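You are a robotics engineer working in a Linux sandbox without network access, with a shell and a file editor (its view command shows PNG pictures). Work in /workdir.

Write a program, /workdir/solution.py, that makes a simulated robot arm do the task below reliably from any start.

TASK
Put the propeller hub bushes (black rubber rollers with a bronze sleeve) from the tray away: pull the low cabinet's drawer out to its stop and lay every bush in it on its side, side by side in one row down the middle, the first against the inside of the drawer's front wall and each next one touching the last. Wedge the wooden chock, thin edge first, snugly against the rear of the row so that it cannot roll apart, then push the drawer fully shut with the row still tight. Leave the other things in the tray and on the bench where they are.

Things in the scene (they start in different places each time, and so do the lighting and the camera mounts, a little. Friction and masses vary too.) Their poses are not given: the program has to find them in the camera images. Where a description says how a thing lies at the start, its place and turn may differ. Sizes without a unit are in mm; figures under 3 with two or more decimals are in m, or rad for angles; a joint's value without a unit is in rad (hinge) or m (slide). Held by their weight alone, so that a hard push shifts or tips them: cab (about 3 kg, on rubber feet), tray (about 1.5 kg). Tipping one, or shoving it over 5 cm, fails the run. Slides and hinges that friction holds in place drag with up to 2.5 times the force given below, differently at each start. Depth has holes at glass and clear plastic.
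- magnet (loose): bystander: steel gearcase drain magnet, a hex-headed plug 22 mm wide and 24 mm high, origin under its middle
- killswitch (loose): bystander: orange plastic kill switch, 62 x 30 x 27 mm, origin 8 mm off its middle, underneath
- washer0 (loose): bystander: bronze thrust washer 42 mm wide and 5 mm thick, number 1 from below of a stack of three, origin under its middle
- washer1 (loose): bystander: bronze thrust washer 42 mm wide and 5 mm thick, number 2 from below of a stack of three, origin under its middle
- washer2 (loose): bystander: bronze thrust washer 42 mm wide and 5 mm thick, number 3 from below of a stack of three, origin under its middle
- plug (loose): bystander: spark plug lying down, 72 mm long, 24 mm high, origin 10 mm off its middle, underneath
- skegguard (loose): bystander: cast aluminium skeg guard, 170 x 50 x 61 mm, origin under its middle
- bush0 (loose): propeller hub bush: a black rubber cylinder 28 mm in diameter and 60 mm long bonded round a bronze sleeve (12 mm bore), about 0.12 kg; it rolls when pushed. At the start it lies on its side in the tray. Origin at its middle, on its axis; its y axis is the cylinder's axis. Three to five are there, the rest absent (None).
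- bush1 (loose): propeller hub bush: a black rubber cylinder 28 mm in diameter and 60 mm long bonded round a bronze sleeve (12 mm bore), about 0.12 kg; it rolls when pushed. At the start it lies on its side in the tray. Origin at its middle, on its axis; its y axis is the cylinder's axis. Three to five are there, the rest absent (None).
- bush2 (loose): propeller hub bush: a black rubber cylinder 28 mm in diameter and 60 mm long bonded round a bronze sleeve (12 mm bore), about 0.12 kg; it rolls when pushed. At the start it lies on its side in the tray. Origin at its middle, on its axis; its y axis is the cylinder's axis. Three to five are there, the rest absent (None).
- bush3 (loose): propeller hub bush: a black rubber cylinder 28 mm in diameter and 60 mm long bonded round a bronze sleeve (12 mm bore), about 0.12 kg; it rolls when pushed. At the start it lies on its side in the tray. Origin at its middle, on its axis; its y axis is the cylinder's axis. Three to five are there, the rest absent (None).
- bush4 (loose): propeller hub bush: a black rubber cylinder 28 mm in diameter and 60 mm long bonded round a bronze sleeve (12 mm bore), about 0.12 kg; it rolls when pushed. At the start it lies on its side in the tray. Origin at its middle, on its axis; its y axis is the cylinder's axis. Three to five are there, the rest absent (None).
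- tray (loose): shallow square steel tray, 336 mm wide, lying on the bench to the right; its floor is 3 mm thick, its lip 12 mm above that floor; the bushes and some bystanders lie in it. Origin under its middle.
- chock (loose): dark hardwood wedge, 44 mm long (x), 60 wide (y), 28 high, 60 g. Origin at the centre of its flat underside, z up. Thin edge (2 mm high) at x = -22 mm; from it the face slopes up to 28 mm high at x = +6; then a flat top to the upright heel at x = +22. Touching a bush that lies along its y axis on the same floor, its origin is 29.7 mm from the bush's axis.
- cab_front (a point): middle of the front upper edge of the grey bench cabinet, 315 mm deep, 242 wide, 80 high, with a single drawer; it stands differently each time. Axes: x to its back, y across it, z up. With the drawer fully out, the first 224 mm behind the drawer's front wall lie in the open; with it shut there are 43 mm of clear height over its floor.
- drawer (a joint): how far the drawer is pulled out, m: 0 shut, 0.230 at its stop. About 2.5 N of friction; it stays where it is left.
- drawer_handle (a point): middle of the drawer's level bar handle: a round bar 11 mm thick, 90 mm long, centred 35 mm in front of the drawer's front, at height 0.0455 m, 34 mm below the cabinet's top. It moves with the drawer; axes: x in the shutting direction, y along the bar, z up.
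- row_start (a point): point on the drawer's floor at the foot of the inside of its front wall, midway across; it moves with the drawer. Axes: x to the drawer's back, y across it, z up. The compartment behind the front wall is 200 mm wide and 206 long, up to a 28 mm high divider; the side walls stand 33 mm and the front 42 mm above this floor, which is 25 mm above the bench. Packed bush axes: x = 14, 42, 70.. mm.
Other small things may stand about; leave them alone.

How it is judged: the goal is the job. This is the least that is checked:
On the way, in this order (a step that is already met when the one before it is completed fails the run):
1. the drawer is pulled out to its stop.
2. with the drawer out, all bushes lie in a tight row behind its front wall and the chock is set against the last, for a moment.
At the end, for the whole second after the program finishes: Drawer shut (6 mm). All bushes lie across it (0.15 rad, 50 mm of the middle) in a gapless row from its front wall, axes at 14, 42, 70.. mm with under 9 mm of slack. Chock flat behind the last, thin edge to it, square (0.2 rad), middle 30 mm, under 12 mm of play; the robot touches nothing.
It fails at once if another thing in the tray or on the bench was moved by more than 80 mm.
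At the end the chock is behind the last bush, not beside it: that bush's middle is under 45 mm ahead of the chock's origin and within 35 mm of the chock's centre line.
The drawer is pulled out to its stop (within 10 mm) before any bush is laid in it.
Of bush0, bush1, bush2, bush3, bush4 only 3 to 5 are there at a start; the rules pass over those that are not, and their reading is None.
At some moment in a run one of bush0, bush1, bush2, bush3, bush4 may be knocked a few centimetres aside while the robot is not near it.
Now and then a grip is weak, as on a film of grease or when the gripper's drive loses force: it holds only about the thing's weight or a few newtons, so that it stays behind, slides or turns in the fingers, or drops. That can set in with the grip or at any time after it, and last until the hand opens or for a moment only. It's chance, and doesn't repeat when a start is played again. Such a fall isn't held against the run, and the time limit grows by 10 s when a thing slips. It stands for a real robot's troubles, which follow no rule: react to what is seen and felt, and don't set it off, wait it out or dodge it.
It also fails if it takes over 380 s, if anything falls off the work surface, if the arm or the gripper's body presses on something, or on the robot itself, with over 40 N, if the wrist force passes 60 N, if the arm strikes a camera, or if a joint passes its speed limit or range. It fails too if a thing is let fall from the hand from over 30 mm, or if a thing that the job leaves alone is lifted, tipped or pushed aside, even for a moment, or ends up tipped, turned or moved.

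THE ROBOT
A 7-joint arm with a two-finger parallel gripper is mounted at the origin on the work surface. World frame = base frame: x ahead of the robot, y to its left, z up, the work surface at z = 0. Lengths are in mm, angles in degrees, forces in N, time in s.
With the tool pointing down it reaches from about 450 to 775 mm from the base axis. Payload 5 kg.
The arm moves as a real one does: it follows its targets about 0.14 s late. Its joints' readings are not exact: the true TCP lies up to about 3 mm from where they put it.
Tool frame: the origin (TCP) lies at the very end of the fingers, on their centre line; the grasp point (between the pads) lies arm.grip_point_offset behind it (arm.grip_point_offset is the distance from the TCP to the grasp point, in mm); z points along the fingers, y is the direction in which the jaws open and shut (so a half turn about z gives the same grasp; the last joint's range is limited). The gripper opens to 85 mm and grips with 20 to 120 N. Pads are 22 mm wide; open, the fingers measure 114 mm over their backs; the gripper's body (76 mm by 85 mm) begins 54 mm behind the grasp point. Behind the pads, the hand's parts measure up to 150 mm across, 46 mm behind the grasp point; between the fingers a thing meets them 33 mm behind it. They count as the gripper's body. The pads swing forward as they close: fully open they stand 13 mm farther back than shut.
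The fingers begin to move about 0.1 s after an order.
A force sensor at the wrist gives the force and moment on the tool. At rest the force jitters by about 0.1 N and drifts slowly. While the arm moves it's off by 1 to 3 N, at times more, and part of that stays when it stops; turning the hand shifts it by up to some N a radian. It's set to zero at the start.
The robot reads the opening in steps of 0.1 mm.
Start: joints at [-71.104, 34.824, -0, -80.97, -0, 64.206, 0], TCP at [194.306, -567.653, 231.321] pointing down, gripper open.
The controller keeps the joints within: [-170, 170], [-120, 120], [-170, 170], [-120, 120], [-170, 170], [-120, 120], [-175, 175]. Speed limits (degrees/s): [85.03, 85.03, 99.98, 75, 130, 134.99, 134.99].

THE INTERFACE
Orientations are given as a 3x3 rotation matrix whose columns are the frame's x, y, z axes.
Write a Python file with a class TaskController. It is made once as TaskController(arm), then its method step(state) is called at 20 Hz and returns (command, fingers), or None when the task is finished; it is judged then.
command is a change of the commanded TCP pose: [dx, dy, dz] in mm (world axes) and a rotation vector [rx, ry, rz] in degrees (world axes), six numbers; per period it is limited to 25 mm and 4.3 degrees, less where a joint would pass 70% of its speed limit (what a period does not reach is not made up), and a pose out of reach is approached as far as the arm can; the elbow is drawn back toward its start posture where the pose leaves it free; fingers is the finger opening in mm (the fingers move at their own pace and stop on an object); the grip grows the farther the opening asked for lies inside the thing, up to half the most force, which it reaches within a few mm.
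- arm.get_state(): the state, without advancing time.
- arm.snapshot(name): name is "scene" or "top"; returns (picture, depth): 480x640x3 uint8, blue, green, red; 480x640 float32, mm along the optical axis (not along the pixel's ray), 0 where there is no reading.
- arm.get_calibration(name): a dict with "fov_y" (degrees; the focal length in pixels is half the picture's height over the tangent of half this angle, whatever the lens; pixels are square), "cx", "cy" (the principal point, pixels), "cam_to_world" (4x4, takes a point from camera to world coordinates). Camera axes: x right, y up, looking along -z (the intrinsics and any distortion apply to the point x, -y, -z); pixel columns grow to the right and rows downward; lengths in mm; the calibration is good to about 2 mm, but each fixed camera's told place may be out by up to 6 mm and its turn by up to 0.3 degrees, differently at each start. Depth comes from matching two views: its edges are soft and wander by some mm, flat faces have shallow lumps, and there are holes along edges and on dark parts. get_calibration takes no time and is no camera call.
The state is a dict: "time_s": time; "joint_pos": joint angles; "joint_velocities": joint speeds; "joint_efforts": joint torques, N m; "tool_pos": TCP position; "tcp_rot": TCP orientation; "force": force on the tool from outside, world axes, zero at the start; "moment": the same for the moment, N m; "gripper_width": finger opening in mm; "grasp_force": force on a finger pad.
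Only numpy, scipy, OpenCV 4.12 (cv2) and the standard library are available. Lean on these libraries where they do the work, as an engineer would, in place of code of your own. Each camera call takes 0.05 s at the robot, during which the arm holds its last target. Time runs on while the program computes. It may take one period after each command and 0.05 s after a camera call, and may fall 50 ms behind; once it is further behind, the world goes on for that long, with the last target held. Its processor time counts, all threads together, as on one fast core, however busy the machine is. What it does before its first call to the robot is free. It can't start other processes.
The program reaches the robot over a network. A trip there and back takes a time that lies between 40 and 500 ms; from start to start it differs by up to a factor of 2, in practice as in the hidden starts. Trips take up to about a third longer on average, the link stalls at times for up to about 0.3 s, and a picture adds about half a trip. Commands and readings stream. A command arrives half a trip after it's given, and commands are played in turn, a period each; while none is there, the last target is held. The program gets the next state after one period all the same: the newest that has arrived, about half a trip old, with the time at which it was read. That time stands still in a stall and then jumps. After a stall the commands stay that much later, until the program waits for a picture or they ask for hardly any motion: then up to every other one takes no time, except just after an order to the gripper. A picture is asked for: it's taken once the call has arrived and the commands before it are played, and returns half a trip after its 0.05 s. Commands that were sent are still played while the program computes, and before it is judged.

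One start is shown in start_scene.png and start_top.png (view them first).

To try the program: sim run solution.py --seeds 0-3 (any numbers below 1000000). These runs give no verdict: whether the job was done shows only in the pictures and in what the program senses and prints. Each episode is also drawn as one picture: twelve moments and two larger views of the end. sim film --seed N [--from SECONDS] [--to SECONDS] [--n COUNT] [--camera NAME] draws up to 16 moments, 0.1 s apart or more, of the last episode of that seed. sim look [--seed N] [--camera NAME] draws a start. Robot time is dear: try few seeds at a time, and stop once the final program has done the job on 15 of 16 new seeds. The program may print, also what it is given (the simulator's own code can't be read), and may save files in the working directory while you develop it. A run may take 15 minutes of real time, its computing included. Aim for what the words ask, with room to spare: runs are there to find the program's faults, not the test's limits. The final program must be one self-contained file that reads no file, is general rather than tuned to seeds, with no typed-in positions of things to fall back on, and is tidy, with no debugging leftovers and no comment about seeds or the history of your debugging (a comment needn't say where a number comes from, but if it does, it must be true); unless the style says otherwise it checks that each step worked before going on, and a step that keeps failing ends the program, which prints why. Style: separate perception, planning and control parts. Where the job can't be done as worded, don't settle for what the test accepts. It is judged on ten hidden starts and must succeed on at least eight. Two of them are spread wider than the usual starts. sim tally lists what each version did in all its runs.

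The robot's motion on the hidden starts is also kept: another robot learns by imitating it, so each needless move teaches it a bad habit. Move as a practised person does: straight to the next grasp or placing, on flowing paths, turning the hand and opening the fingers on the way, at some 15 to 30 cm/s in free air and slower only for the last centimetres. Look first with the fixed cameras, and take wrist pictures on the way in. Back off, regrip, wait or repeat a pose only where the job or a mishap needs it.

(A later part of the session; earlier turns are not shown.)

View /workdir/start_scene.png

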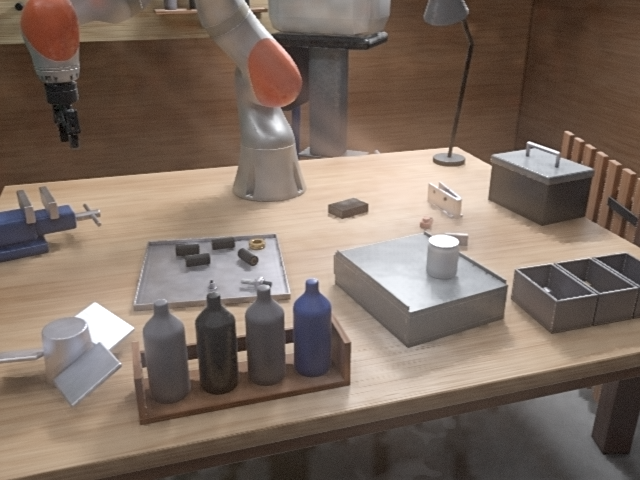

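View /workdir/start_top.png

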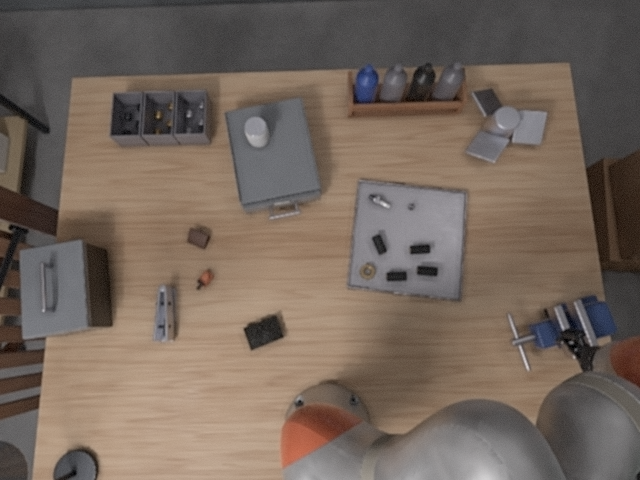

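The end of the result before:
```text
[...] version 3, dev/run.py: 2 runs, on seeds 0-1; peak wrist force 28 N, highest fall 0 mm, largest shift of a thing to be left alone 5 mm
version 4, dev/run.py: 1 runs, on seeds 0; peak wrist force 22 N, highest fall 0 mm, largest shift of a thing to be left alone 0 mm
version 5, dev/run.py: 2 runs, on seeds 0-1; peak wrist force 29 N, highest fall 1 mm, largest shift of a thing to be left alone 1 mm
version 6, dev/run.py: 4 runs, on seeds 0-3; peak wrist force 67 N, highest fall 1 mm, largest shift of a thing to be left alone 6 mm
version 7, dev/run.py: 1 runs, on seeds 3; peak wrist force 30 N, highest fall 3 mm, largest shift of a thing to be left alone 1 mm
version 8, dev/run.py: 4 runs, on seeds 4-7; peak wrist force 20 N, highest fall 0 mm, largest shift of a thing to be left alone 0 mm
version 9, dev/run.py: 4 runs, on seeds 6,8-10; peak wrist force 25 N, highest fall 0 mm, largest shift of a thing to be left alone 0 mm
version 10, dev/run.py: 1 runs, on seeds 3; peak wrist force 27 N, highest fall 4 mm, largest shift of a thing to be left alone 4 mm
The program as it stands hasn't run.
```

```bash
cd /workdir; sed -n 322,342p solution.py; echo ......; sed -n 928,985p solution.py; ls -t data/r_*.log | head -3
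```

```text
        trust, miss = np.clip(strength / max(np.percentile(strength, 60), 0.1), 0.05, 1), np.zeros(len(uv))
        for _ in range(4):
            weight = trust / np.sqrt(1 + (miss / 0.4) ** 2)
            step = np.linalg.lstsq(design * weight[:, None], gap * weight, rcond=None)[0]
            miss = gap - design @ step
        frame = Frame(frame.x + step[0], frame.y + step[1], frame.z, frame.yaw + step[2] / 30)
    return frame, np.mean((abs(miss) < 0.6) & (abs(gap) < 1.0) & (strength > 0.25))


def fit_bush(view, frame):
    """In the blue channel the bronze sleeve is about as dark as the rubber."""
    return fit_outline(view, view.blue, BUSH_SHAPE, frame)


def bush_templates(cell):
    """For a range of turns, kernels that reward a bush's footprint and a free border round it."""
    span = np.arange(-42, 42.1, cell)
    templates = []
    for yaw in np.radians(np.arange(-90, 90, 10)):
        x, y, _ = np.moveaxis(abs(Frame(0, 0, 0, yaw).to_local(grid(span, span, 0))), -1, 0)
        body = (x < BUSH_R - 1) & (y < BUSH_LEN / 2 - 1)
......
        return "done"

    def touch(self, direction, distance, free_force=None, give=np.inf):
        """Creep until something resists firmly, and stay there.  Returns whether anything did.

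        Something that yields to a light touch is pushed no farther than `give`."""
        end = self.pose[:3] @ direction + distance
        for _ in range(int(4 * distance / CREEP_SPEED / PERIOD) + 20):
            reached, ordered = self.state["tool_pos"] @ direction, self.pose[:3] @ direction
            resistance = ((self.usual_force() if free_force is None else free_force) - self.forces[-1]) @ direction
            if np.linalg.norm(self.state["tool_pos"] - self.pose[:3]) < 2 * CREEP_LEAD:
                if resistance > TOUCH_FORCE:
                    self.pose = shifted(self.pose, direction * (reached - ordered))
                    return True
                if resistance > LIGHT_FORCE:
                    end = min(end, reached + give)
            if self.lost() or reached > end - 0.7:
                break
            if ordered < min(end, reached + CREEP_LEAD):
                self.pose = within_reach(shifted(self.pose, direction * CREEP_SPEED * PERIOD))
            yield
        return False

    def close_on(self, width):
        self.fingers = width - SQUEEZE
        self.pose = shifted(self.pose, PAD_SWING * UP)
        yield from self.pause(0.1)

    def open_to(self, opening):
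        self.holding, self.fingers = False, opening
        yield from self.pause(0.1)

    def await_fingers(self):
        widths = deque(maxlen=2)
        for _ in range(30):
            yield
            if self.fresh:
                widths.append(self.state["gripper_width"])
            if len(widths) == 2 and np.ptp(widths) < 0.25 and abs(widths[-1] - self.fingers) < 5:
                return

    def grips(self):
        """Wait for the closing fingers to stop, and tell whether they have stopped on the thing."""
        yield from self.await_fingers()
        self.holding = 0.25 < self.state["gripper_width"] - self.fingers < 5
        return self.holding

    def _brake(self, velocity):
        for share in (0.8, 0.6, 0.4, 0.2):
            self.pose = self.pose + share * velocity * (1, 1, velocity[2] > 0, 1, 1, 1)
            yield

    def _back_to_contact(self, played):
        """Retrace the path to just before the point at which the force was felt."""
        recent = np.array(played[-20:])
        felt = np.linalg.norm(recent[:, :3] - self.state["tool_pos"], axis=1).argmin()
        goal = recent[max(felt - 1, 0)]
        periods = int(np.linalg.norm((goal - self.pose) * POSE_SCALE) / 8) + 1
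data/r_225866605.log
data/r_224846282.log
data/r_224846033.log
```

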